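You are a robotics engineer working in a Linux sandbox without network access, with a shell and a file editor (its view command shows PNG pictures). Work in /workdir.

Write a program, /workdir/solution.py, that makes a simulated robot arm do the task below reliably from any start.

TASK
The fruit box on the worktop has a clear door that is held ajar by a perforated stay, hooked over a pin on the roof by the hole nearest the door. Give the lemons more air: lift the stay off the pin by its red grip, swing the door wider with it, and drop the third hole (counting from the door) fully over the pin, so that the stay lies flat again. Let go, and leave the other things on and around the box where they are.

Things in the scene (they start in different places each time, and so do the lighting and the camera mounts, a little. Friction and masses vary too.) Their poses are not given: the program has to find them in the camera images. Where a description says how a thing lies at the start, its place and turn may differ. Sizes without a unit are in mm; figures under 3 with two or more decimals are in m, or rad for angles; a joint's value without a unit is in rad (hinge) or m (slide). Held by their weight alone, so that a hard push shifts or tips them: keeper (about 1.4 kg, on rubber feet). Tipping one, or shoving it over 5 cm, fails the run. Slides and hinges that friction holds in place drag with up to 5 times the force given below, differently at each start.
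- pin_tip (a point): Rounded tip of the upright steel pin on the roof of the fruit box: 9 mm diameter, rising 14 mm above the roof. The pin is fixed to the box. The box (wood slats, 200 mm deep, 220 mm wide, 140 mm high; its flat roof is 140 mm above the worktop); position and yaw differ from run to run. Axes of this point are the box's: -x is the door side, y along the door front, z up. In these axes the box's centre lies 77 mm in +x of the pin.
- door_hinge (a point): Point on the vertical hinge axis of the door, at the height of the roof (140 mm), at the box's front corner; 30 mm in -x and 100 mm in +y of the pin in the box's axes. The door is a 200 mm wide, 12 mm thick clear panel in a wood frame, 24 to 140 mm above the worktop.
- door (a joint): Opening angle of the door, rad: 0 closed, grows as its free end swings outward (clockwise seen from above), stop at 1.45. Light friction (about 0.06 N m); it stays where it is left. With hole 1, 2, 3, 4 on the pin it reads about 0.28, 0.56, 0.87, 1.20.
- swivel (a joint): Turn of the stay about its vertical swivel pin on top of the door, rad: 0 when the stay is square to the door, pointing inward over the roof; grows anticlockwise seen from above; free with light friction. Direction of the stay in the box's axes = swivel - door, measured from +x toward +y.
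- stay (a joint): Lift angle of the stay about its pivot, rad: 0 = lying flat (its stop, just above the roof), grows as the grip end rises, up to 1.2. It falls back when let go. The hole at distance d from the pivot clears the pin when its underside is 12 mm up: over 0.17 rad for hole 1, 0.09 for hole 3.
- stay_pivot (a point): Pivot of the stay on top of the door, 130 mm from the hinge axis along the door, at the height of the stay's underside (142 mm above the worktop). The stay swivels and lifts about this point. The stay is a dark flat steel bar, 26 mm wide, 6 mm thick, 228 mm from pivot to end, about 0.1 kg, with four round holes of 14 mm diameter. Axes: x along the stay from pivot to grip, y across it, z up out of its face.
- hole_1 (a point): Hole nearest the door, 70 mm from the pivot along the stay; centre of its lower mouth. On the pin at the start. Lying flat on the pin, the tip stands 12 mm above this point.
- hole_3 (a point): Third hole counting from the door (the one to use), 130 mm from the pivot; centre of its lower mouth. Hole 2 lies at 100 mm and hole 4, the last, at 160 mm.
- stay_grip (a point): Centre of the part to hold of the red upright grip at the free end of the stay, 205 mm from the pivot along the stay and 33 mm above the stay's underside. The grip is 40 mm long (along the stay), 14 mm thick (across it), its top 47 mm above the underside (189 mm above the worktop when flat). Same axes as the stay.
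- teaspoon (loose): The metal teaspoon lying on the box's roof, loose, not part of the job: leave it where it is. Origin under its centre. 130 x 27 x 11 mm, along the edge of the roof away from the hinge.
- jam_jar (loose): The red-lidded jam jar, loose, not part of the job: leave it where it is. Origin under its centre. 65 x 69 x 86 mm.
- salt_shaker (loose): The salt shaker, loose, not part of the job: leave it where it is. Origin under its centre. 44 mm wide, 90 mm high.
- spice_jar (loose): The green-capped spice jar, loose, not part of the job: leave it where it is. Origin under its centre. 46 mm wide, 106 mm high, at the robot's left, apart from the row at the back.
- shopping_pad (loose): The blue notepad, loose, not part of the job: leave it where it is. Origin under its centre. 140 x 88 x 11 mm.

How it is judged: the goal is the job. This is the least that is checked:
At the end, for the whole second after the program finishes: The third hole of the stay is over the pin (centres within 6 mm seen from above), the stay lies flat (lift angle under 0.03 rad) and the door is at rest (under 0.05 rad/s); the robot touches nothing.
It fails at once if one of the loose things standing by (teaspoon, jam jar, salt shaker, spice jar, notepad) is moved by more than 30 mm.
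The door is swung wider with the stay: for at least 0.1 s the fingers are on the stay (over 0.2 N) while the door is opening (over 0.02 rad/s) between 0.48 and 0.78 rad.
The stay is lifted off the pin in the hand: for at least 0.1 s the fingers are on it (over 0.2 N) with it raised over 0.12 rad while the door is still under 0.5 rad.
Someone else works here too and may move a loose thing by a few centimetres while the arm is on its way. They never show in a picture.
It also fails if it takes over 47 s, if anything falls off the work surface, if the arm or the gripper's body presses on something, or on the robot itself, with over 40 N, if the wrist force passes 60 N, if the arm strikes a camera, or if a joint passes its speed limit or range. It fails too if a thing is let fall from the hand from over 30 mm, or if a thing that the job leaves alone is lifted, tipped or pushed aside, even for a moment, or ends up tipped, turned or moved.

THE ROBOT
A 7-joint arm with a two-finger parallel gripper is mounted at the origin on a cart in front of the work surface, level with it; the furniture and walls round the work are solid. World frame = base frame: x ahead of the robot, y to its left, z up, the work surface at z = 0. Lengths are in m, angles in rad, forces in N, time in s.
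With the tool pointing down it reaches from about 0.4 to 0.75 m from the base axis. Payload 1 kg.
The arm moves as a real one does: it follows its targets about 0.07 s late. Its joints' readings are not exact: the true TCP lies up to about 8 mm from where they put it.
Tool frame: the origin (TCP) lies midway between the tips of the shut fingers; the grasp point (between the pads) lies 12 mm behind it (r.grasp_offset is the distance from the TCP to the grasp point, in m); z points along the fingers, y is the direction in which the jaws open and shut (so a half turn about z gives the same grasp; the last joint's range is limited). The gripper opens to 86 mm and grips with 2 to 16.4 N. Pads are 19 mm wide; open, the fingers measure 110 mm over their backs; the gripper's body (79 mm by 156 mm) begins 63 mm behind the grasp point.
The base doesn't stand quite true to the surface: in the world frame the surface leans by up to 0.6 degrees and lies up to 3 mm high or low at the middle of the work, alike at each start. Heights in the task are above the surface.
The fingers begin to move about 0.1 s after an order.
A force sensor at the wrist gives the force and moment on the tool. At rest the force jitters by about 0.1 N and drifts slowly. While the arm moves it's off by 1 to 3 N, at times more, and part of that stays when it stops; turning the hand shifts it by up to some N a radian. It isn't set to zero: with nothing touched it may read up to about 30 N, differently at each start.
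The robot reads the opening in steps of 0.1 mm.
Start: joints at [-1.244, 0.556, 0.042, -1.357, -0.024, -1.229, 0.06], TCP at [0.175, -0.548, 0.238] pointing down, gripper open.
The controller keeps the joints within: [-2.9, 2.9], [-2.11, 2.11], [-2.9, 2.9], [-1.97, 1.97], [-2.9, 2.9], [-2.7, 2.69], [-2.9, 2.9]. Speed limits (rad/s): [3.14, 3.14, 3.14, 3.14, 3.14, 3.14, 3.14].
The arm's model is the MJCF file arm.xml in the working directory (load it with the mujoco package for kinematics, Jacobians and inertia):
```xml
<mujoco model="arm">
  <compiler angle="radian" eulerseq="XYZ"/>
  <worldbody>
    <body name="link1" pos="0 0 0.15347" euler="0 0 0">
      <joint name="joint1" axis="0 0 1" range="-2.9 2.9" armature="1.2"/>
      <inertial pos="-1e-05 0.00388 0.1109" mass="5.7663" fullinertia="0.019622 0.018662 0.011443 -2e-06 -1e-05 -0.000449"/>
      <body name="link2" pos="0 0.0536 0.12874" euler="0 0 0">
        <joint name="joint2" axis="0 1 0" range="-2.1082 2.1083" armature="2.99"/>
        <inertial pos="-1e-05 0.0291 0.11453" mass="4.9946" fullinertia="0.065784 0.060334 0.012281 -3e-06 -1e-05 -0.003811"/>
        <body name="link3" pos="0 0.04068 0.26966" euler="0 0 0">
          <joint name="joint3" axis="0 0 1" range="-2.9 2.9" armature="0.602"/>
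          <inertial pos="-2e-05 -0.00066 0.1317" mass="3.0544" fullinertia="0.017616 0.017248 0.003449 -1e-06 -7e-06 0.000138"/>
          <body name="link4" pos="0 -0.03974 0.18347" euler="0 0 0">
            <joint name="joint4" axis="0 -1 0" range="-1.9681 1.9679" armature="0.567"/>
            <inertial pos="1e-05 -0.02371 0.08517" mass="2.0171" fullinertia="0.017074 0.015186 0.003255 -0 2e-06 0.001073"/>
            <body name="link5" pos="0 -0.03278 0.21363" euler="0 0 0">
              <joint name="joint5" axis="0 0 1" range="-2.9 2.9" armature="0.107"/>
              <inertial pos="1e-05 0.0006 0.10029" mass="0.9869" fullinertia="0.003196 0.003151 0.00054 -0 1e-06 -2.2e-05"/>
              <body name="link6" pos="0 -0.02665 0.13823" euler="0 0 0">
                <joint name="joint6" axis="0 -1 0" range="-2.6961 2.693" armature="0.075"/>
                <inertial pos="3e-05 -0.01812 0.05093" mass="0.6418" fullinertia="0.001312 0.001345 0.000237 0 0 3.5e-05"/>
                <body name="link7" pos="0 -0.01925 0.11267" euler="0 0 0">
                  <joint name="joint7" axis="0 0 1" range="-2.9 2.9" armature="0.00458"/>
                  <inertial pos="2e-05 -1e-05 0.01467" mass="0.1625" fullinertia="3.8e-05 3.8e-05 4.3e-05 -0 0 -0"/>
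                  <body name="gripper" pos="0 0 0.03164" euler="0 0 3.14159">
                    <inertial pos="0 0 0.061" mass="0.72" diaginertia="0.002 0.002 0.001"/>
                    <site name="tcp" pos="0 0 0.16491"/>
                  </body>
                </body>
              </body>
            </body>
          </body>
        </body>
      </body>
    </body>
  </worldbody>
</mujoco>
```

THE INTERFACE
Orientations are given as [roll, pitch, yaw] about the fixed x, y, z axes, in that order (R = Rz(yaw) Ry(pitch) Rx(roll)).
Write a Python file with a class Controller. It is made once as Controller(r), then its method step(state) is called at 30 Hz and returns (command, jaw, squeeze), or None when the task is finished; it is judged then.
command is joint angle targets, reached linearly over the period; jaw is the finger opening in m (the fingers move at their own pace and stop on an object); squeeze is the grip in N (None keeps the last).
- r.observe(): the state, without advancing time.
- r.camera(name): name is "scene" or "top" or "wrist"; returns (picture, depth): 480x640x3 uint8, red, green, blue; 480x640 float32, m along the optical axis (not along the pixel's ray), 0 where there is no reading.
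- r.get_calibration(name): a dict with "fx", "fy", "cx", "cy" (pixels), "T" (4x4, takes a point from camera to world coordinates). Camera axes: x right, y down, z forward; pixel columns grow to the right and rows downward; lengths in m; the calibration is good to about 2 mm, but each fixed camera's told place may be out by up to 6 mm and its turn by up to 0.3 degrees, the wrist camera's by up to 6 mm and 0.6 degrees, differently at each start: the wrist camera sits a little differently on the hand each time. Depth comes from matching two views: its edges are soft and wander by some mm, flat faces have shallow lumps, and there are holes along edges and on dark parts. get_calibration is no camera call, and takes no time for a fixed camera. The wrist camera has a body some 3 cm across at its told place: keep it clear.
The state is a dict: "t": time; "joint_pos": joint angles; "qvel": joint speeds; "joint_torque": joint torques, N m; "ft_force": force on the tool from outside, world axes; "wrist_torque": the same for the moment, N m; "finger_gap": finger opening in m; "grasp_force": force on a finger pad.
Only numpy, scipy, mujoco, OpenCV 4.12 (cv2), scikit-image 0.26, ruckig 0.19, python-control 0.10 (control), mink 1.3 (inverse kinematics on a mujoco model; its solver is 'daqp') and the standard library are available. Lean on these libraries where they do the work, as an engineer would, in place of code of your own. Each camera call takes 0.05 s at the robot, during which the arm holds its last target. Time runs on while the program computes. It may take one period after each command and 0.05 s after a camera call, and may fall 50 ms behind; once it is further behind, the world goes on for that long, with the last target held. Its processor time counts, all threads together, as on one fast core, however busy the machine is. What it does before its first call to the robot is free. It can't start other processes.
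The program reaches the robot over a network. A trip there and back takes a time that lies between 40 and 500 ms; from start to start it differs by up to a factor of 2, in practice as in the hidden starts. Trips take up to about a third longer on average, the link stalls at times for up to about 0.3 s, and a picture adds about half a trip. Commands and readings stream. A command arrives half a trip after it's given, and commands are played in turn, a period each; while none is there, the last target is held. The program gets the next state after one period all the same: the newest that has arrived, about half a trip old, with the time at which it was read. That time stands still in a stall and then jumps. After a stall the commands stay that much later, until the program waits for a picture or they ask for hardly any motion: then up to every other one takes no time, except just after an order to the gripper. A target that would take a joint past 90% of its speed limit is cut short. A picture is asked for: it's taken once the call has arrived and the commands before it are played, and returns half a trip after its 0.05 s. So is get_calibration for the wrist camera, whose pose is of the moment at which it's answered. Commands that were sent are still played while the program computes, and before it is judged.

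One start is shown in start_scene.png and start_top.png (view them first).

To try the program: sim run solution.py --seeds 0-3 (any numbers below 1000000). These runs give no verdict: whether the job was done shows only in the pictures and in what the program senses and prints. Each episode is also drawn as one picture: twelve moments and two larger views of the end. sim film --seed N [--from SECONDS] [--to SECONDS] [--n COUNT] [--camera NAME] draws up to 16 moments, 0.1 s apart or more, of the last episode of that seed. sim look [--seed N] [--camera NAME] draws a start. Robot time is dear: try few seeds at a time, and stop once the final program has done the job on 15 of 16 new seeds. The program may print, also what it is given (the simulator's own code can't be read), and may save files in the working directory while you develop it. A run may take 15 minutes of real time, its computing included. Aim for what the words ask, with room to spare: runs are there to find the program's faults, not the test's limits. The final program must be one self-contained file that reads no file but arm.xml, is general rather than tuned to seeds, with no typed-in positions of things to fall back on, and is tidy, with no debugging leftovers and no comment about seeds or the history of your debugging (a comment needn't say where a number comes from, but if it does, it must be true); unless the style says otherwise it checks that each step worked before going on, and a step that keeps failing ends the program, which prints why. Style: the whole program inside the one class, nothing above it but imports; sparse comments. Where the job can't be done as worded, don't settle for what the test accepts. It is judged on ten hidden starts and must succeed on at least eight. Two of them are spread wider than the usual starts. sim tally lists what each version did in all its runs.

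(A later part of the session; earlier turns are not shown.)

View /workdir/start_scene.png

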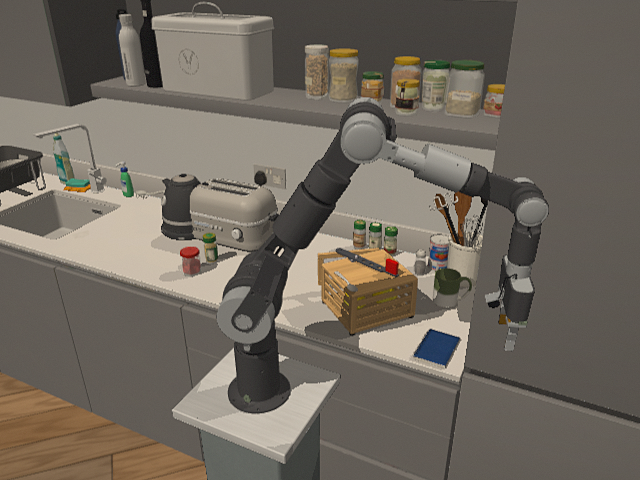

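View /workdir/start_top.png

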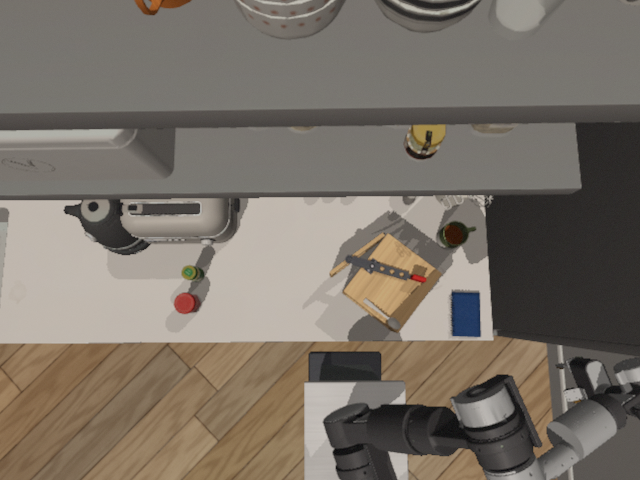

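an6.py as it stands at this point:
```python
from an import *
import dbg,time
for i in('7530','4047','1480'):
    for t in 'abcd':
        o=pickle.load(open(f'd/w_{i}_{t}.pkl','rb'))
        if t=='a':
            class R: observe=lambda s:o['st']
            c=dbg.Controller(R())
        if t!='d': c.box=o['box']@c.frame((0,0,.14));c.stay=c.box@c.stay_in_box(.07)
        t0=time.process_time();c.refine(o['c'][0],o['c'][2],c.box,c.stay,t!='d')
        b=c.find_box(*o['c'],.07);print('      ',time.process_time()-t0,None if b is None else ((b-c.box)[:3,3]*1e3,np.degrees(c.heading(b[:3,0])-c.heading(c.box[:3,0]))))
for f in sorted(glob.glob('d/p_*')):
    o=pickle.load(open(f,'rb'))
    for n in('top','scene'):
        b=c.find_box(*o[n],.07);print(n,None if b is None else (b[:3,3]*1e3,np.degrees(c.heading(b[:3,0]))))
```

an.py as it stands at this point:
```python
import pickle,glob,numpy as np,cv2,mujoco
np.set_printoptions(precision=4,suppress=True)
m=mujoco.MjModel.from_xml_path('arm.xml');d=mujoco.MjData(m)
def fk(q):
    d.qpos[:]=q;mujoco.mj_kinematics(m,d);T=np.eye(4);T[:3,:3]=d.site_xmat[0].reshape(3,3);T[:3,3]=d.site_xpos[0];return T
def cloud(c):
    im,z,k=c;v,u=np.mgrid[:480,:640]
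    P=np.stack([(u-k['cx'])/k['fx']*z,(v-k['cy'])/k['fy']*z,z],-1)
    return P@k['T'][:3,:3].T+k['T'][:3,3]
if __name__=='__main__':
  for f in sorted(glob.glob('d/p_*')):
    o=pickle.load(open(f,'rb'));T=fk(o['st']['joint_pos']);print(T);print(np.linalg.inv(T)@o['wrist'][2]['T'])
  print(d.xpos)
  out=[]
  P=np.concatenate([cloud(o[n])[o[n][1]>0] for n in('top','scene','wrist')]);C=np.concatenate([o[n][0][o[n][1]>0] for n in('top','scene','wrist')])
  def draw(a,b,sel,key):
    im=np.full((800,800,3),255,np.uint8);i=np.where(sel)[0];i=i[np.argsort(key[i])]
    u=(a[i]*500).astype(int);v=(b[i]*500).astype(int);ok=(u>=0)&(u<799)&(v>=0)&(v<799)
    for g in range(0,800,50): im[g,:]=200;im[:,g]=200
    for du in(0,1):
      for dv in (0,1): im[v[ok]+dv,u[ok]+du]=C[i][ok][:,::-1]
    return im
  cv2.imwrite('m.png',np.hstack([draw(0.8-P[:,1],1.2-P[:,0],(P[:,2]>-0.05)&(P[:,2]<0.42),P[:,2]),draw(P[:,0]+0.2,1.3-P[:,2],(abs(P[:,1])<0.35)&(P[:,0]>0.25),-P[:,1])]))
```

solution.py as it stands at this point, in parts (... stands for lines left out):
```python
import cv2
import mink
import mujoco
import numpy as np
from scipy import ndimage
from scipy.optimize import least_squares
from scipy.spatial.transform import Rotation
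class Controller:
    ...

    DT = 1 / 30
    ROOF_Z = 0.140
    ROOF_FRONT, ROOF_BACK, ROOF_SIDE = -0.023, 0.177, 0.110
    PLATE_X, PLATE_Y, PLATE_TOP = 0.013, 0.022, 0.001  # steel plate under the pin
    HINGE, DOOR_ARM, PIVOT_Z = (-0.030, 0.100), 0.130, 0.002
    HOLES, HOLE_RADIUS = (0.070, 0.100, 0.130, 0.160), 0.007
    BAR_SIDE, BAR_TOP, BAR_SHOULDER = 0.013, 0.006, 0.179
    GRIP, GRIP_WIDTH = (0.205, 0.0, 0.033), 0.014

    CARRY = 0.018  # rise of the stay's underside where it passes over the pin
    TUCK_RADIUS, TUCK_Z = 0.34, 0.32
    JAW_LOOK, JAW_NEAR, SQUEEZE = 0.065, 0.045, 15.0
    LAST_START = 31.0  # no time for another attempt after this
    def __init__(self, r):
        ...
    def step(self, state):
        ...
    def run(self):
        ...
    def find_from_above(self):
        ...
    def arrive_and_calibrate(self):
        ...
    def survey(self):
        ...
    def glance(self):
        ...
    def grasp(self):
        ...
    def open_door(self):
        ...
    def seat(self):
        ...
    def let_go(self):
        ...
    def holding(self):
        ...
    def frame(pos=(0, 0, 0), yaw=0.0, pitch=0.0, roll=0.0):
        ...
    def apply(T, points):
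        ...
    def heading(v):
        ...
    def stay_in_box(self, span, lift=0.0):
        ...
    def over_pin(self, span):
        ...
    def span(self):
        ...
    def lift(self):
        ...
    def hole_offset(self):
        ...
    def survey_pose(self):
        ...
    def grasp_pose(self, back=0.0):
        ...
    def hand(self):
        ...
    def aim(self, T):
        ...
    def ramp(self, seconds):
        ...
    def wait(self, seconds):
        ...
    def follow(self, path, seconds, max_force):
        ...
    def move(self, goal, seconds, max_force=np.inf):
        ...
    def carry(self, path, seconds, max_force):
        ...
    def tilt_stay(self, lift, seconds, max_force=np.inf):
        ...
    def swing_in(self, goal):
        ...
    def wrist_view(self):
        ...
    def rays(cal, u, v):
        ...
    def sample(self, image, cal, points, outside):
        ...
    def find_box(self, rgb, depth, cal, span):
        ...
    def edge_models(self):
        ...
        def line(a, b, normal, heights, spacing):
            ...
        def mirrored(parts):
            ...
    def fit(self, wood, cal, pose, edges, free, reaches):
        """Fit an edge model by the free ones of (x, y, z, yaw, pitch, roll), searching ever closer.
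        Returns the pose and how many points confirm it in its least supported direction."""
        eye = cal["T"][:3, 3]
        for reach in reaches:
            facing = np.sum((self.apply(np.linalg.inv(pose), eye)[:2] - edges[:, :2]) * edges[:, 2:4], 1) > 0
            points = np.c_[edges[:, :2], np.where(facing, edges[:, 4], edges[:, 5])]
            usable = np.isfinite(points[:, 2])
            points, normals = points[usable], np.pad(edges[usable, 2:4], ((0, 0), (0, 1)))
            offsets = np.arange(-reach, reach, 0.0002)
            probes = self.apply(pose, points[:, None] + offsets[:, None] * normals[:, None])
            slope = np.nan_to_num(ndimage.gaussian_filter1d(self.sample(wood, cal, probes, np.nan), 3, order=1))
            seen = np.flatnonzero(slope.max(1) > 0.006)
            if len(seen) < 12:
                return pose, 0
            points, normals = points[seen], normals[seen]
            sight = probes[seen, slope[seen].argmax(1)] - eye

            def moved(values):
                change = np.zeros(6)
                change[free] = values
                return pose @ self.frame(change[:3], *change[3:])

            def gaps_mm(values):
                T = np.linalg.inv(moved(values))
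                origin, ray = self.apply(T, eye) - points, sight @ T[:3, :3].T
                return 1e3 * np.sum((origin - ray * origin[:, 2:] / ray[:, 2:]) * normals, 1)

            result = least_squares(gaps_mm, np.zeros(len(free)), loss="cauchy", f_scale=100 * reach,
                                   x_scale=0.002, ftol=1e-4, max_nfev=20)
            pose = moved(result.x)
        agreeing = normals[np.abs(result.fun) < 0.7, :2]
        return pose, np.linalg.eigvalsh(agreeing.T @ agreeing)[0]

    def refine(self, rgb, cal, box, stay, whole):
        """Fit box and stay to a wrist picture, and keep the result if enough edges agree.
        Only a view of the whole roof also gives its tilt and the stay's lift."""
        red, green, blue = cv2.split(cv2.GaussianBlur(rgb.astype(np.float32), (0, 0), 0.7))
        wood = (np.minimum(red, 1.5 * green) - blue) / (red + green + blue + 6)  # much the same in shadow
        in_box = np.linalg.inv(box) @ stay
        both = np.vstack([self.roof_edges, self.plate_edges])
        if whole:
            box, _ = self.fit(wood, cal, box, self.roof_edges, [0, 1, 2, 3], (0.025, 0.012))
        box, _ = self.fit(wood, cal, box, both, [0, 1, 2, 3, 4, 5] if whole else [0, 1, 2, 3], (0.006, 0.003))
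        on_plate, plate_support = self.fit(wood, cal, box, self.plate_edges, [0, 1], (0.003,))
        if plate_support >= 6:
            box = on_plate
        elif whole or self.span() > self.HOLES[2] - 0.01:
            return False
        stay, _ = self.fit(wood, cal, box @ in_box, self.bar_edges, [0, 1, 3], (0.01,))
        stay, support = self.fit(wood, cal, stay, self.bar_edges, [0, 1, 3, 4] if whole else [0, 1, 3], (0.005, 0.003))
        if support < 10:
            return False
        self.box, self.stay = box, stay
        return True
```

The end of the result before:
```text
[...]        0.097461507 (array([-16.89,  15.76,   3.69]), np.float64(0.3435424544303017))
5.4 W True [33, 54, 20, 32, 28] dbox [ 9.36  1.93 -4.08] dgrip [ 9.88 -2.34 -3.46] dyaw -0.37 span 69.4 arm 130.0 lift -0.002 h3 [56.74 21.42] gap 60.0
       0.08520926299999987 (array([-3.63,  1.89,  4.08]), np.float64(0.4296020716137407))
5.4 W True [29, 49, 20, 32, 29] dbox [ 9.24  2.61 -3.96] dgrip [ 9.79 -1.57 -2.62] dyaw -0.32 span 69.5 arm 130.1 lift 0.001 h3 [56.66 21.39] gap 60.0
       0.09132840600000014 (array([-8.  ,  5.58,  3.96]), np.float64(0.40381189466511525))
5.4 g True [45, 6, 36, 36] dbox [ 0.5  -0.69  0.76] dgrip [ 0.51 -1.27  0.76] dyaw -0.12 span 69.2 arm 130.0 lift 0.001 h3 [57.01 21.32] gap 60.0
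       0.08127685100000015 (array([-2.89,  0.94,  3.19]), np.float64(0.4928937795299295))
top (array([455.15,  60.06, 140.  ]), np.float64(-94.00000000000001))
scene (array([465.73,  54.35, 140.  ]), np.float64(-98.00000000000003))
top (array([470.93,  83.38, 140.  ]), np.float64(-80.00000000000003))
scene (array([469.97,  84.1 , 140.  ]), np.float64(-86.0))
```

```bash
cd /workdir; python3 - <<'E'
s=open('solution.py').read()
s=s.replace("change[free] = values\n","change[free] = values[:-1]\n")
s=s.replace("""                return 1e3 * np.sum((origin - ray * origin[:, 2:] / ray[:, 2:]) * normals, 1)
""","""                gaps = np.sum((origin - ray * origin[:, 2:] / ray[:, 2:]) * normals, 1)
                bleed = values[-1]  # blur spreads the bright wood over its edges
                return 1e3 * np.r_[gaps + bleed, bleed]
""")
s=s.replace("np.zeros(len(free)), loss","np.zeros(len(free) + 1), loss").replace("np.abs(result.fun) <","np.abs(result.fun[:-1]) <")
s=s.replace("bleed = values[-1]  #","bleed = 0.0005 * np.tanh(values[-1] / 0.0005)  #").replace("np.r_[gaps + bleed, bleed]","(gaps + bleed)").replace("result.fun[:-1]","result.fun")
open('solution.py','w').write(s)
E
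cat solution.py wrap.txt > dbg.py; python3 an6.py | grep -v array; sim run dbg.py --seeds 0,20
```

```text
5.4 W True [15, 37, 19, 40, 39] dbox [-2.03 -3.3   3.74] dgrip [-3.34 -1.41  5.91] dyaw 0.53 span 69.7 arm 130.1 lift 0.003 h3 [56.36 21.36] gap 60.0
5.4 W True [16, 74, 20, 37, 29] dbox [-1.11 -2.08  2.89] dgrip [-2.7  -0.88  7.24] dyaw 0.34 span 70.0 arm 130.1 lift 0.011 h3 [56.23 21.11] gap 60.0
5.4 W True [32, 65, 20, 39, 30] dbox [-1.56 -1.5   3.19] dgrip [-2.76 -0.25  6.96] dyaw 0.31 span 69.9 arm 130.1 lift 0.006 h3 [56.27 21.19] gap 60.0
5.4 g True [27, 0, 34, 31] dbox [-0.44 -0.83 -0.6 ] dgrip [-0.64 -0.59 -0.6 ] dyaw -0.03 span 69.8 arm 129.9 lift 0.006 h3 [56.33 21.29] gap 60.0
5.4 W True [20, 40, 19, 40, 40] dbox [ 7.74 -2.87  5.57] dgrip [ 5.47 -0.9   7.72] dyaw 1.84 span 70.1 arm 129.9 lift 0.001 h3 [55.78 21.83] gap 60.0
5.4 W True [23, 45, 21, 38, 34] dbox [ 8.07 -0.34  5.2 ] dgrip [6.26 1.12 8.22] dyaw 1.80 span 70.4 arm 130.1 lift 0.004 h3 [55.57 21.72] gap 60.0
5.4 W True [14, 35, 20, 38, 37] dbox [ 7.48 -0.34  5.05] dgrip [5.89 1.33 7.75] dyaw 1.82 span 70.2 arm 130.1 lift 0.002 h3 [55.69 21.75] gap 60.0
5.4 g True [28, 0, 40, 39] dbox [-1.21 -0.41  0.69] dgrip [-1.2   0.06  0.7 ] dyaw 0.00 span 70.2 arm 130.0 lift 0.002 h3 [55.76 21.74] gap 60.0
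5.4 W True [34, 54, 20, 39, 38] dbox [ 8.53 -1.98 -3.79] dgrip [ 7.66 -5.53 -2.17] dyaw -0.23 span 69.3 arm 130.0 lift 0.006 h3 [56.76 21.52] gap 60.0
5.4 W True [33, 54, 20, 34, 30] dbox [ 9.36  1.92 -4.12] dgrip [ 8.84 -2.43  0.11] dyaw -0.38 span 69.8 arm 130.3 lift 0.016 h3 [56.4 21.2] gap 60.0
5.4 W True [29, 49, 20, 35, 29] dbox [ 9.2   2.59 -3.84] dgrip [ 9.74 -1.59 -2.48] dyaw -0.31 span 69.5 arm 130.1 lift 0.002 h3 [56.64 21.39] gap 60.0
5.4 g True [45, 6, 38, 37] dbox [ 0.46 -0.86  1.03] dgrip [ 0.58 -1.31  1.03] dyaw -0.14 span 69.0 arm 129.8 lift 0.002 h3 [57.11 21.45] gap 60.0
seed 0: ran (35.31 s, 0.1 s of it while the program computed)
  peaks (forces smoothed over 0.04 s; joint_speed as a share of its limit): {'wrist_N': 3.88, 'joint_speed': 0.45}
  printed:
    id 3251
    5.0 W True [51, 72, 20, 40, 30] dbox [ 9.06 -6.34  3.12] dgrip [ 5.69 -7.51  4.66] dyaw 0.44 span 70.2 arm 129.9 lift 0.007 h3 [55.67 21.8 ] gap 64.9
    6.5 W True [56, 77, 21, 34, 30] dbox [ 0.43  3.19 -1.27] dgrip [0.78 2.7  1.56] dyaw -0.09 span 70.4 arm 130.0 lift 0.014 h3 [55.6  21.59] gap 64.9
       camfix [ 0.69 -4.39 -1.47] box [467.67  77.82 141.84] -80
    8.2 g True [40, 0, 30, 30] dbox [-0.05  0.11  0.34] dgrip [-0.24 -0.16  0.34] dyaw -0.23 span 70.6 arm 129.9 lift 0.014 h3 [55.33 21.64] gap 45.0
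       move 1.4s lim 8 True peak [ 0.25 -0.61  0.22] end [ 0.24 -0.15 -0.25]
    10.6 g True [29, 0, 8, 10] dbox [-6.01 -3.73  6.46] dgrip [-2.23  0.94  6.55] dyaw 0.23 span 66.0 arm 125.9 lift 0.014 h3 [58.95 25.12] gap 13.9
       move 1.6s lim 8 True peak [ 2.36  0.11 -1.68] end [ 0.26  0.37 -1.39]
    12.8 g False [0, 0, 0, 0] dbox [-0.  0.  0.] dgrip [0. 0. 0.] dyaw 0.00 span 66.0 arm 125.9 lift 0.266 h3 [58.95 25.12] gap 13.9
    13.4 g False [32, 0, 2, 0] dbox [-0.  0.  0.] dgrip [0. 0. 0.] dyaw 0.00 span 66.0 arm 125.9 lift 0.266 h3 [58.95 25.12] gap 13.9
       move 1.5s lim 4 False peak [ 2.95 -1.24  2.92] end [ 2.95 -1.24  2.92]
    Attempt failed: the stay did not come up with the hand
    17.8 W True [61, 81, 20, 31, 30] dbox [ 5.9  3.7 -6.9] dgrip [ 3.13  1.22 -4.3 ] dyaw 0.76 span 69.2 arm 130.0 lift 0.013 h3 [56.33 22.8 ] gap 64.9
       camfix [ 0.69 -4.39 -1.47] box [467.72  77.98 141.73] -80
    19.6 g True [38, 0, 30, 30] dbox [0.17 0.02 0.5 ] dgrip [-0.08 -0.14  0.5 ] dyaw -0.16 span 69.5 arm 129.9 lift 0.013 h3 [56.01 22.93] gap 45.0
       move 1.4s lim 8 True peak [ 0.49 -0.84  0.17] end [ 0.29 -0.41  0.15]
    22.0 g False [21, 0, 0, 0] dbox [0. 0. 0.] dgrip [0. 0. 0.] dyaw 0.00 span 69.5 arm 129.9 lift 0.013 h3 [56.01 22.93] gap 13.9
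    22.7 g False [21, 0, 0, 0] dbox [0. 0. 0.] dgrip [0. 0. 0.] dyaw 0.00 span 69.5 arm 129.9 lift 0.013 h3 [56.01 22.93] gap 13.9
    Attempt failed: the grip is not between the fingers
    25.6 W True [57, 77, 20, 30, 30] dbox [ 0.16 -0.15 -0.42] dgrip [ 0.37  0.87 -0.29] dyaw 0.42 span 69.2 arm 130.0 lift 0.014 h3 [56.13 23.45] gap 64.9
       camfix [ 0.69 -4.39 -1.47] box [467.66  77.64 141.82] -80
    27.5 g True [40, 0, 30, 30] dbox [-0.21  0.12  0.46] dgrip [-0.39  0.09  0.46] dyaw -0.18 span 69.5 arm 129.8 lift 0.014 h3 [55.82 23.55] gap 45.0
       move 1.4s lim 8 True peak [-0.65 -0.74 -0.57] end [ 0.5  -0.54 -0.51]
    30.1 g False [0, 0, 0, 0] dbox [0. 0. 0.] dgrip [-0. -0.  0.] dyaw 0.00 span 69.5 arm 129.8 lift 0.014 h3 [55.82 23.55] gap 13.9
    30.8 g False [0, 0, 0, 0] dbox [0. 0. 0.] dgrip [-0. -0.  0.] dyaw 0.00 span 69.5 arm 129.8 lift 0.014 h3 [55.82 23.55] gap 13.9
    Attempt failed: the grip is not between the fingers
    33.7 W True [57, 76, 19, 30, 30] dbox [ 0.12 -0.04 -0.41] dgrip [ 0.27  1.1  -0.38] dyaw 0.50 span 69.3 arm 130.1 lift 0.014 h3 [55.83 24.01] gap 64.9
    Stopped: no time to try again; hole 3 is 61 mm from the pin, lift 0.01 rad
seed 20: ran (25.15 s)
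  peaks (forces smoothed over 0.04 s; joint_speed as a share of its limit): {'wrist_N': 4.83, 'joint_speed': 0.46}
  printed:
    id 7783
    5.0 W True [45, 70, 19, 39, 33] dbox [-3.63 -4.44  3.8 ] dgrip [-5.22 -1.87  6.67] dyaw 0.51 span 69.6 arm 129.9 lift 0.006 h3 [56.51 21.41] gap 64.9
    6.4 W True [43, 62, 20, 31, 30] dbox [ 0.43  0.89 -1.09] dgrip [0.39 0.32 0.64] dyaw -0.22 span 69.6 arm 129.7 lift 0.011 h3 [56.58 21.29] gap 64.9
       camfix [ 0.66 -1.23 -0.41] box [459.35 -33.41 142.72] -114
    8.4 g True [39, 5, 30, 30] dbox [-0.23 -0.15  0.09] dgrip [-0.46 -0.09  0.1 ] dyaw 0.00 span 69.8 arm 129.9 lift 0.011 h3 [56.41 21.19] gap 45.0
       move 1.4s lim 8 True peak [0.15 0.61 0.24] end [-0.38 -0.2  -0.49]
    10.9 g True [18, 0, 30, 30] dbox [-0.31  0.37  0.01] dgrip [-0.26  0.01  0.01] dyaw -0.11 span 69.9 arm 130.0 lift 0.011 h3 [56.42 20.91] gap 13.9
       move 1.6s lim 8 True peak [ 1.93  0.82 -1.31] end [ 0.59  0.92 -1.28]
    13.1 g True [21, 0, 30, 30] dbox [ 0.97 -0.1   0.3 ] dgrip [ 0.25 -0.43  0.08] dyaw -0.27 span 70.5 arm 129.8 lift 0.252 h3 [55.64 21.11] gap 13.9
       move 3.2s lim 9 True peak [ 2.15 -1.81  0.42] end [ 1.56 -1.88  0.07]
    16.9 g True [42, 24, 19, 15] dbox [-0.98  0.91 -0.26] dgrip [-0.63  0.51 -0.11] dyaw 0.22 span 129.5 arm 130.4 lift 0.138 h3 [ 0.4  -0.62] gap 13.9
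       move 0.5s lim 9 True peak [-0.08 -0.03  0.88] end [-0.08 -0.03  0.88]
    18.0 g True [43, 24, 19, 15] dbox [0.   0.   0.12] dgrip [-0.03 -0.69  0.12] dyaw -0.08 span 130.1 arm 130.3 lift 0.138 h3 [-0.12 -0.57] gap 13.9
       move 2.2s lim 4 True peak [-2.34 -0.73 -0.63] end [-0.86 -0.92  1.25]
    23.3 W True [54, 84, 24, 18, 10] dbox [-0.01 -0.87 -0.53] dgrip [ 0.39 -0.3   2.08] dyaw 0.31 span 129.4 arm 130.1 lift 0.013 h3 [ 0.58 -0.63] gap 64.9
    Done: hole 3 is 0.9 mm from the pin, lift 0.013 rad.
seed 0 drawn, picture: /workdir/pics/film_7_0.png
seed 20 drawn, picture: /workdir/pics/film_7_20.png
2 run
```

```bash
cd /workdir; cat > an7.py <<'E'
from an import *
import dbg,sys
o=pickle.load(open(sorted(glob.glob('d/p_*'))[0],'rb'))
class R: observe=lambda s:o['st']
c=dbg.Controller(R());ims=[]
for a in sys.argv[1:]:
    (im,z,cal),c.box,c.stay=pickle.load(open('d/r_%s.pkl'%a.rstrip('W'),'rb'))
    c.refine(im,cal,c.box,c.stay,a[-1]=='W')
    I=cv2.resize(im[...,::-1],None,fx=2,fy=2,interpolation=cv2.INTER_CUBIC)
    for T,E in((c.box,c.roof_edges),(c.box,c.plate_edges),(c.stay,c.bar_edges)):
        f=np.sum((c.apply(np.linalg.inv(T),cal['T'][:3,3])[:2]-E[:,:2])*E[:,2:4],1)>0
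        p=c.apply(np.linalg.inv(cal['T'])@T,np.c_[E[:,:2],np.where(f,E[:,4],E[:,5])])
        for x,y,zz in p[np.isfinite(p[:,0])]: cv2.circle(I,(round((cal['fx']*x/zz+cal['cx'])*2+.5),round((cal['fy']*y/zz+cal['cy'])*2+.5)),1,(0,255,0),-1)
    ims.append(I[:,380:1020])
cv2.imwrite('m.png',np.hstack(ims))
E
python3 an7.py 3251_04 7783_06 7783_07W
```

View /workdir/m.png

```text
0.0 g False [0, 0, 0, 0] dbox [-0.  0.  0.] dgrip [0. 0. 0.] dyaw 0.00 span 66.0 arm 125.9 lift 0.266 h3 [58.95 25.12] gap 85.5
0.0 g True [43, 24, 19, 15] dbox [0.   0.   0.12] dgrip [-0.03 -0.69  0.12] dyaw -0.08 span 130.1 arm 130.3 lift 0.138 h3 [-0.12 -0.57] gap 85.5
0.0 W True [54, 84, 24, 18, 10] dbox [-0.01 -0.87 -0.53] dgrip [ 0.39 -0.3   2.08] dyaw 0.31 span 129.4 arm 130.1 lift 0.013 h3 [ 0.58 -0.63] gap 85.5
```

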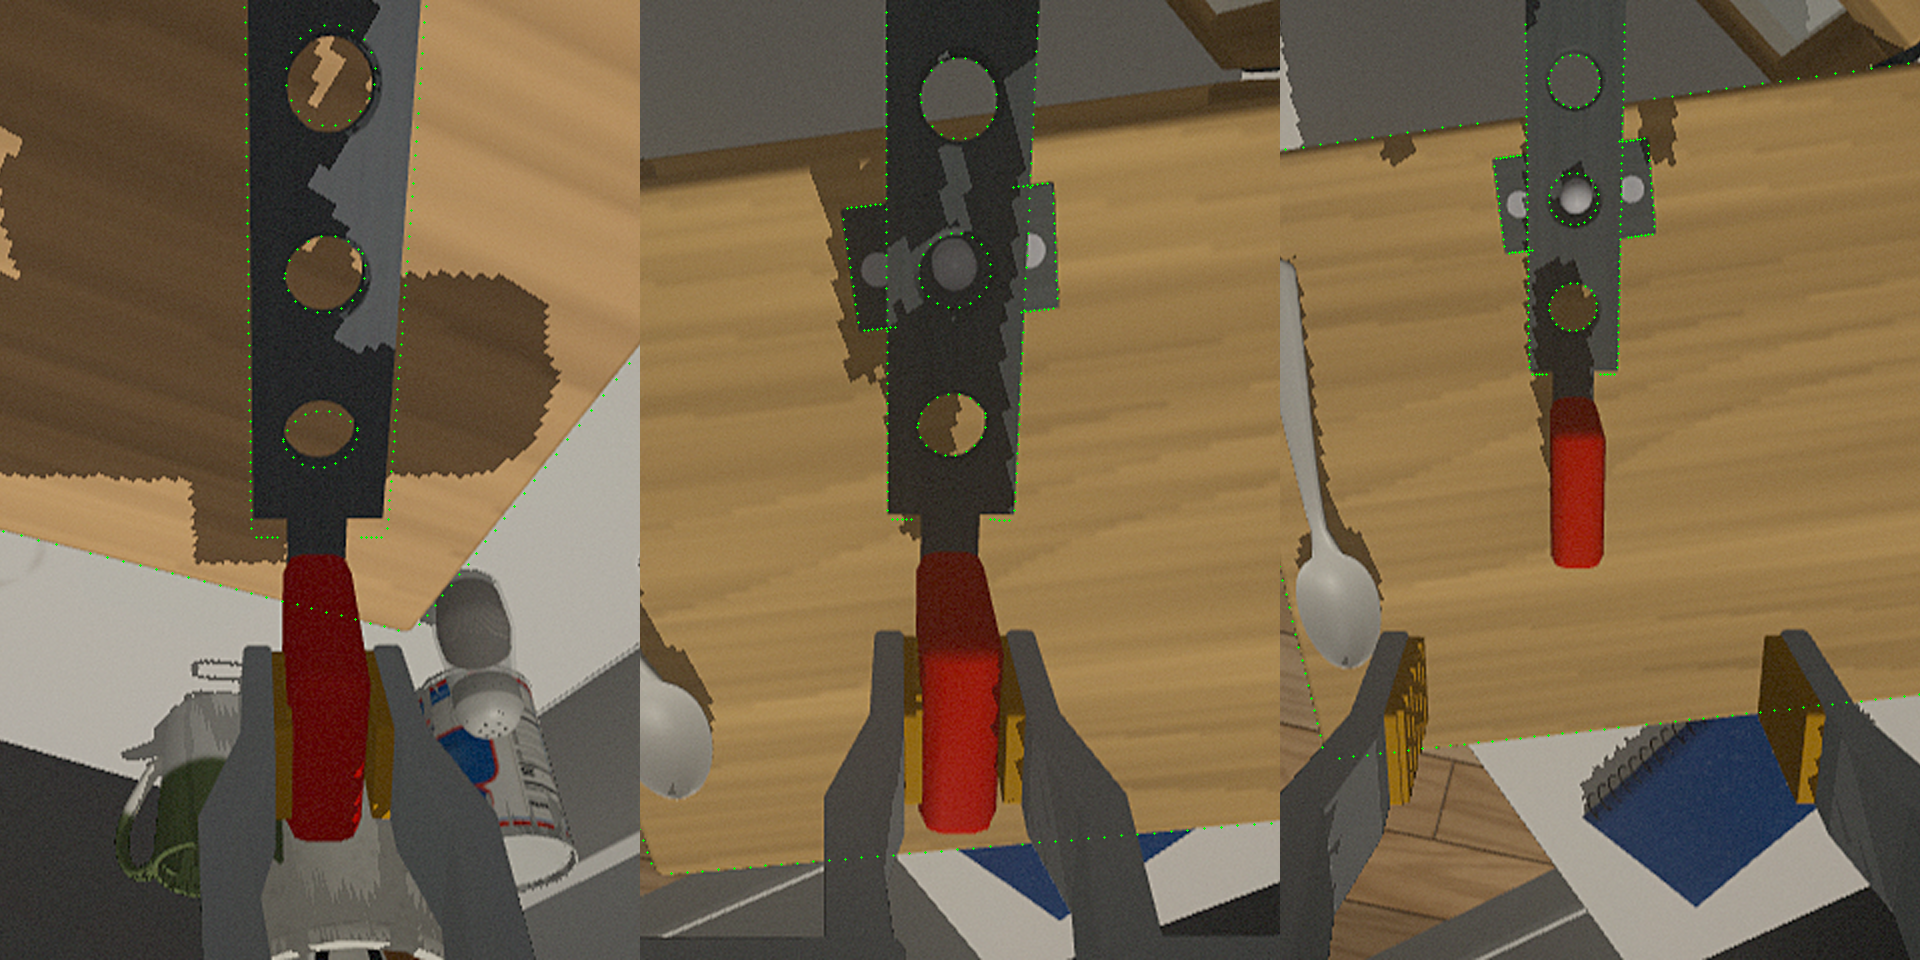

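```bash
cd /workdir; python3 - <<'E'
s=open('solution.py').read()
s=s.replace("0.006, 0.179","0.006, 0.178").replace("if whole else [0, 1, 2, 3], (0.006","if whole else [0, 1, 3], (0.006").replace("support < 10","support < 9")
s=s.replace("also gives its tilt and","also gives its height and tilt, and")
open('solution.py','w').write(s)
E
cat solution.py wrap.txt > dbg.py; python3 an7.py 3251_01W 3251_03 7783_06 7783_07W; sim run dbg.py --seeds 0,9,23,35
```

```text
0.0 W True [56, 77, 21, 40, 40] dbox [ 0.43  3.19 -1.27] dgrip [0.81 2.7  1.45] dyaw -0.09 span 70.4 arm 130.0 lift 0.013 h3 [55.61 21.59] gap 85.5
0.0 g True [29, 0, 40, 40] dbox [0.04 0.63 0.  ] dgrip [-0.1   1.44 -0.  ] dyaw 0.24 span 71.0 arm 130.1 lift 0.014 h3 [54.8 22. ] gap 85.5
0.0 g True [45, 24, 25, 25] dbox [ 0.04 -0.01 -0.  ] dgrip [-0.05 -0.64 -0.  ] dyaw -0.05 span 130.1 arm 130.4 lift 0.138 h3 [-0.15 -0.55] gap 85.5
0.0 W True [54, 84, 24, 20, 20] dbox [-0.01 -0.87 -0.53] dgrip [ 0.18 -0.31  3.34] dyaw 0.33 span 129.4 arm 130.1 lift 0.019 h3 [ 0.59 -0.66] gap 85.5
seed 0: ran (23.81 s)
  peaks (forces smoothed over 0.04 s; joint_speed as a share of its limit): {'wrist_N': 2.83, 'joint_speed': 0.46}
  printed:
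    id 3589
    5.0 W True [50, 73, 20, 40, 40] dbox [ 9.14 -6.34  3.08] dgrip [ 5.59 -7.32  5.47] dyaw 0.51 span 70.2 arm 129.9 lift 0.010 h3 [55.61 21.91] gap 64.9
    6.4 W True [56, 76, 20, 40, 40] dbox [ 0.37  3.28 -1.13] dgrip [1.06 2.54 0.26] dyaw -0.18 span 70.4 arm 130.0 lift 0.011 h3 [55.63 21.56] gap 64.9
       camfix [ 0.6  -4.52 -1.51] box [467.62  77.89 141.93] -80
    8.2 g True [41, 0, 40, 40] dbox [0.06 0.09 0.  ] dgrip [-0.22 -0.14 -0.  ] dyaw -0.19 span 70.7 arm 129.9 lift 0.011 h3 [55.28 21.64] gap 45.0
       move 1.4s lim 8 True peak [ 0.63 -0.43  0.35] end [ 0.18 -0.09 -0.23]
    10.6 g True [29, 0, 40, 40] dbox [0.13 0.7  0.  ] dgrip [-0.02  1.43 -0.  ] dyaw 0.23 span 71.0 arm 130.1 lift 0.011 h3 [54.74 21.96] gap 13.9
       move 1.6s lim 8 True peak [ 2.85  0.67 -1.41] end [ 0.94  0.24 -1.13]
    12.8 g True [36, 0, 40, 40] dbox [ 0.56 -0.45  0.  ] dgrip [-0.65 -0.25 -0.09] dyaw -0.43 span 72.1 arm 129.4 lift 0.248 h3 [53.44 22.63] gap 13.9
       move 3.2s lim 9 True peak [ 2.75 -2.7   1.6 ] end [ 1.34 -2.88  1.15]
    16.5 g True [41, 24, 31, 34] dbox [-1.16  1.38 -0.  ] dgrip [ 0.38 -0.29  0.18] dyaw 0.19 span 128.4 arm 130.5 lift 0.138 h3 [ 1.45 -1.95] gap 13.9
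       move 0.5s lim 9 True peak [ 0.18 -0.12  0.54] end [ 0.12 -0.34  0.17]
    17.6 g True [40, 24, 32, 31] dbox [ 0.19 -0.06 -0.  ] dgrip [-0.35  0.13 -0.03] dyaw 0.07 span 130.5 arm 130.3 lift 0.138 h3 [-0.52  0.14] gap 13.9
       move 2.2s lim 4 False peak [-4.06  0.61 -0.76] end [-4.06  0.61 -0.76]
    22.1 W True [58, 88, 24, 21, 20] dbox [ 0.04 -1.35 -0.11] dgrip [ 0.54 -1.19 -0.49] dyaw 0.09 span 130.4 arm 130.0 lift 0.023 h3 [-0.37  0.13] gap 64.9
    Done: hole 3 is 0.4 mm from the pin, lift 0.023 rad.
seed 9: ran (37.36 s, 0.1 s of it while the program computed)
  peaks (forces smoothed over 0.04 s; joint_speed as a share of its limit): {'wrist_N': 6.28, 'joint_speed': 0.46}
  printed:
    id 1761
    5.0 W True [54, 74, 19, 39, 40] dbox [ 9.8  -6.31  4.48] dgrip [ 6.09 -8.84  8.17] dyaw 0.23 span 70.1 arm 130.0 lift 0.012 h3 [55.78 21.97] gap 64.9
    6.5 W True [53, 74, 20, 35, 32] dbox [-1.61  0.4  -0.85] dgrip [-1.67  0.83 -0.71] dyaw -0.21 span 70.4 arm 130.0 lift 0.015 h3 [55.61 21.56] gap 64.9
       camfix [-2.33 -0.6  -0.2 ] box [ 487.52 -109.05  143.63] -94
    8.2 g True [39, 0, 40, 40] dbox [ 0.43 -0.07  0.  ] dgrip [ 0.31 -0.38 -0.01] dyaw -0.06 span 70.4 arm 130.1 lift 0.015 h3 [55.53 21.57] gap 45.0
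       move 1.4s lim 8 True peak [0.02 0.86 0.27] end [0.27 0.2  0.56]
    10.6 g True [28, 0, 40, 40] dbox [0.31 0.3  0.  ] dgrip [ 0.32 -0.76 -0.01] dyaw -0.27 span 70.5 arm 130.1 lift 0.015 h3 [55.68 20.95] gap 13.9
       move 1.6s lim 8 True peak [ 3.34  0.84 -0.86] end [ 2.26  0.83 -0.74]
    12.7 g True [34, 0, 39, 39] dbox [-0.01 -0.3  -0.  ] dgrip [-0.97 -0.8   0.03] dyaw -0.62 span 71.4 arm 129.2 lift 0.250 h3 [54.78 20.98] gap 14.0
       move 3.2s lim 9 True peak [ 2.08 -2.22 -0.5 ] end [ 1.76 -2.3  -0.46]
    16.4 g True [32, 24, 25, 25] dbox [-0.98  0.83  0.  ] dgrip [0.21 0.62 0.15] dyaw 0.43 span 128.7 arm 130.6 lift 0.138 h3 [ 1.18 -0.81] gap 13.9
       move 0.5s lim 9 True peak [ 0.27 -0.31 -0.19] end [ 0.08 -0.18 -0.1 ]
    17.4 g True [35, 23, 25, 25] dbox [ 0.29 -0.    0.  ] dgrip [-0.11 -0.04 -0.04] dyaw 0.04 span 130.4 arm 130.4 lift 0.138 h3 [-0.4  -0.07] gap 13.9
       move 2.2s lim 4 False peak [-1.56  0.16  3.93] end [-1.56  0.16  3.93]
    22.4 W True [54, 84, 24, 20, 20] dbox [-1.07 -0.35  0.08] dgrip [-2.23 -0.96  7.48] dyaw -0.19 span 130.3 arm 129.8 lift 0.037 h3 [-0.35 -0.18] gap 64.9
       camfix [-2.33 -0.6  -0.2 ] box [ 488.   -108.05  143.7 ] -94
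    24.1 g True [86, 24, 20, 20] dbox [0.62 0.23 0.  ] dgrip [ 0.11  0.23 -0.02] dyaw -0.01 span 130.8 arm 130.2 lift 0.037 h3 [-0.83 -0.18] gap 45.0
       move 1.4s lim 8 True peak [-0.65 -0.56  0.75] end [0.02 0.13 0.19]
    26.5 g True [72, 24, 18, 20] dbox [0.27 0.14 0.  ] dgrip [ 0.03 -1.18 -0.01] dyaw -0.41 span 131.0 arm 130.3 lift 0.037 h3 [-1.16 -0.96] gap 13.9
       move 1.6s lim 8 True peak [ 3.54  0.55 -1.16] end [ 2.79  0.83 -0.95]
    28.7 g True [49, 24, 20, 20] dbox [ 0.13 -0.01  0.  ] dgrip [-0.14 -0.25 -0.02] dyaw 0.05 span 131.3 arm 130.9 lift 0.137 h3 [-1.47 -1.25] gap 13.9
       move 0.8s lim 9 True peak [1.11 0.66 0.22] end [-0.31  0.04  0.05]
    30.1 g True [49, 24, 21, 20] dbox [ 0.15 -0.05  0.  ] dgrip [-0.94  0.06 -0.02] dyaw -0.09 span 131.1 arm 130.4 lift 0.138 h3 [-1.04  0.35] gap 13.9
       move 0.5s lim 9 True peak [-2.73 -0.24  0.61] end [-2.73 -0.24  0.61]
    31.1 g True [50, 24, 21, 20] dbox [ 0.11 -0.07 -0.  ] dgrip [-0.55  0.18 -0.02] dyaw 0.16 span 130.7 arm 130.7 lift 0.138 h3 [-0.65  0.11] gap 13.9
       move 2.2s lim 4 False peak [-2.35 -1.55  2.97] end [-2.35 -1.55  2.97]
    35.8 W True [56, 85, 24, 23, 23] dbox [-0.91 -0.44  0.  ] dgrip [1.62 0.07 4.57] dyaw 0.73 span 127.4 arm 129.9 lift 0.029 h3 [ 2.55 -0.61] gap 64.9
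    Stopped: no time to try again; hole 3 is 3 mm from the pin, lift 0.03 rad
seed 23: ran (25.09 s, 0.05 s of it while the program computed)
  peaks (forces smoothed over 0.04 s; joint_speed as a share of its limit): {'wrist_N': 3.39, 'joint_speed': 0.46}
  printed:
    id 8456
    5.0 W True [47, 69, 20, 40, 40] dbox [5.2  0.28 5.1 ] dgrip [ 3.92 -1.26  9.77] dyaw 0.00 span 70.0 arm 129.8 lift 0.012 h3 [55.77 22.16] gap 64.9
    6.6 W True [53, 76, 21, 40, 40] dbox [-0.01  2.22 -0.81] dgrip [ 0.48  1.35 -0.  ] dyaw -0.25 span 70.2 arm 129.9 lift 0.015 h3 [55.77 21.75] gap 64.9
       camfix [ 0.06 -3.08 -1.03] box [490.61  84.88 144.32] -118
    8.5 g True [52, 9, 40, 40] dbox [-1.01 -0.51 -0.  ] dgrip [-0.35 -0.3   0.02] dyaw -0.03 span 69.4 arm 129.5 lift 0.015 h3 [56.54 21.89] gap 45.0
       move 1.4s lim 8 True peak [0.11 0.58 0.42] end [-0.14  0.49  0.41]
    11.0 g True [27, 0, 40, 40] dbox [0.32 0.33 0.  ] dgrip [-0.33 -0.38 -0.01] dyaw -0.14 span 70.1 arm 130.1 lift 0.015 h3 [55.93 21.37] gap 13.9
       move 1.6s lim 8 True peak [3.11 1.61 0.16] end [ 2.42  1.1  -0.85]
    13.2 g True [23, 0, 40, 40] dbox [-0.38  0.18  0.  ] dgrip [-1.21 -0.06  0.07] dyaw -0.38 span 71.0 arm 129.8 lift 0.251 h3 [55.05 21.19] gap 13.9
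       move 3.2s lim 9 True peak [ 1.34 -2.15  2.1 ] end [ 0.59 -1.57  1.69]
    17.0 g True [36, 24, 27, 29] dbox [-0.53  0.69  0.  ] dgrip [ 0.77 -0.05  0.08] dyaw 0.36 span 128.7 arm 130.2 lift 0.138 h3 [ 1.21 -1.29] gap 13.9
       move 0.5s lim 9 True peak [ 0.47 -0.11  0.62] end [ 0.56 -0.22  0.19]
    18.2 g True [33, 24, 29, 30] dbox [ 0.25 -0.14  0.  ] dgrip [-0.33  0.18 -0.04] dyaw 0.01 span 130.6 arm 130.3 lift 0.138 h3 [-0.55  0.34] gap 13.9
       move 2.2s lim 4 True peak [-2.93  1.12  2.09] end [-2.73  0.79  2.2 ]
    23.4 W True [57, 85, 24, 21, 22] dbox [ 1.06 -0.12 -0.06] dgrip [-0.13  0.02  4.34] dyaw -0.22 span 131.0 arm 130.0 lift 0.021 h3 [-0.91  0.62] gap 64.9
    Done: hole 3 is 1.1 mm from the pin, lift 0.021 rad.
seed 35: ran (24.27 s, 0.05 s of it while the program computed)
  peaks (forces smoothed over 0.04 s; joint_speed as a share of its limit): {'wrist_N': 3.01, 'joint_speed': 0.46}
  printed:
    id 9298
    5.0 W True [51, 75, 20, 40, 40] dbox [ 7.42 -2.25 -3.13] dgrip [ 6.53 -5.36 -0.44] dyaw -0.24 span 69.1 arm 129.8 lift 0.013 h3 [56.89 21.67] gap 64.9
    6.5 W True [57, 77, 20, 40, 40] dbox [ 0.48  3.4  -0.85] dgrip [1.25 2.69 0.4 ] dyaw -0.14 span 69.3 arm 130.0 lift 0.015 h3 [56.9  21.27] gap 64.9
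       camfix [ 0.82 -4.68 -1.56] box [420.53  93.29 136.  ] -62
    8.3 g True [42, 0, 40, 40] dbox [ 1.4  -0.02  0.  ] dgrip [ 0.84 -0.51 -0.02] dyaw -0.15 span 69.7 arm 130.0 lift 0.015 h3 [56.36 21.43] gap 45.0
       move 1.4s lim 8 True peak [0.85 0.38 0.76] end [0.59 0.12 0.17]
    10.8 g True [29, 0, 40, 40] dbox [0.07 0.55 0.  ] dgrip [ 0.09  0.96 -0.  ] dyaw 0.10 span 69.9 arm 129.9 lift 0.015 h3 [56.1  21.63] gap 13.9
       move 1.6s lim 8 True peak [ 2.35  0.96 -1.92] end [ 0.75  1.59 -1.14]
    12.9 g True [34, 0, 33, 40] dbox [2.56 0.21 0.  ] dgrip [-1.26  0.3  -0.62] dyaw -0.70 span 73.5 arm 129.5 lift 0.252 h3 [52.05 22.32] gap 14.0
       move 3.2s lim 9 True peak [ 3.03 -1.78  1.05] end [ 2.04 -2.15  0.55]
    16.7 g True [51, 24, 32, 35] dbox [-1.61  0.18 -0.  ] dgrip [ 0.76 -1.03  0.22] dyaw 0.43 span 127.7 arm 130.3 lift 0.138 h3 [ 2.13 -1.85] gap 13.9
       move 0.5s lim 9 True peak [0.86 0.37 0.2 ] end [ 0.89 -0.03  0.14]
    17.9 g True [49, 24, 33, 33] dbox [ 0.03  0.06 -0.  ] dgrip [-0.18 -0.   -0.  ] dyaw 0.03 span 130.2 arm 130.2 lift 0.138 h3 [-0.21 -0.08] gap 13.9
       move 2.2s lim 4 False peak [-4.27 -0.88 -0.2 ] end [-4.27 -0.88 -0.2 ]
    22.6 W True [58, 87, 24, 24, 26] dbox [-2.67 -1.   -0.15] dgrip [-0.9  -0.3   2.14] dyaw 0.77 span 128.3 arm 129.8 lift 0.022 h3 [ 1.73 -0.24] gap 64.9
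    Done: hole 3 is 1.7 mm from the pin, lift 0.022 rad.
seed 0 drawn, picture: /workdir/pics/film_11_0.png
seed 9 drawn, picture: /workdir/pics/film_11_9.png
seed 23 drawn, picture: /workdir/pics/film_11_23.png
seed 35 drawn, picture: /workdir/pics/film_11_35.png
4 run
```

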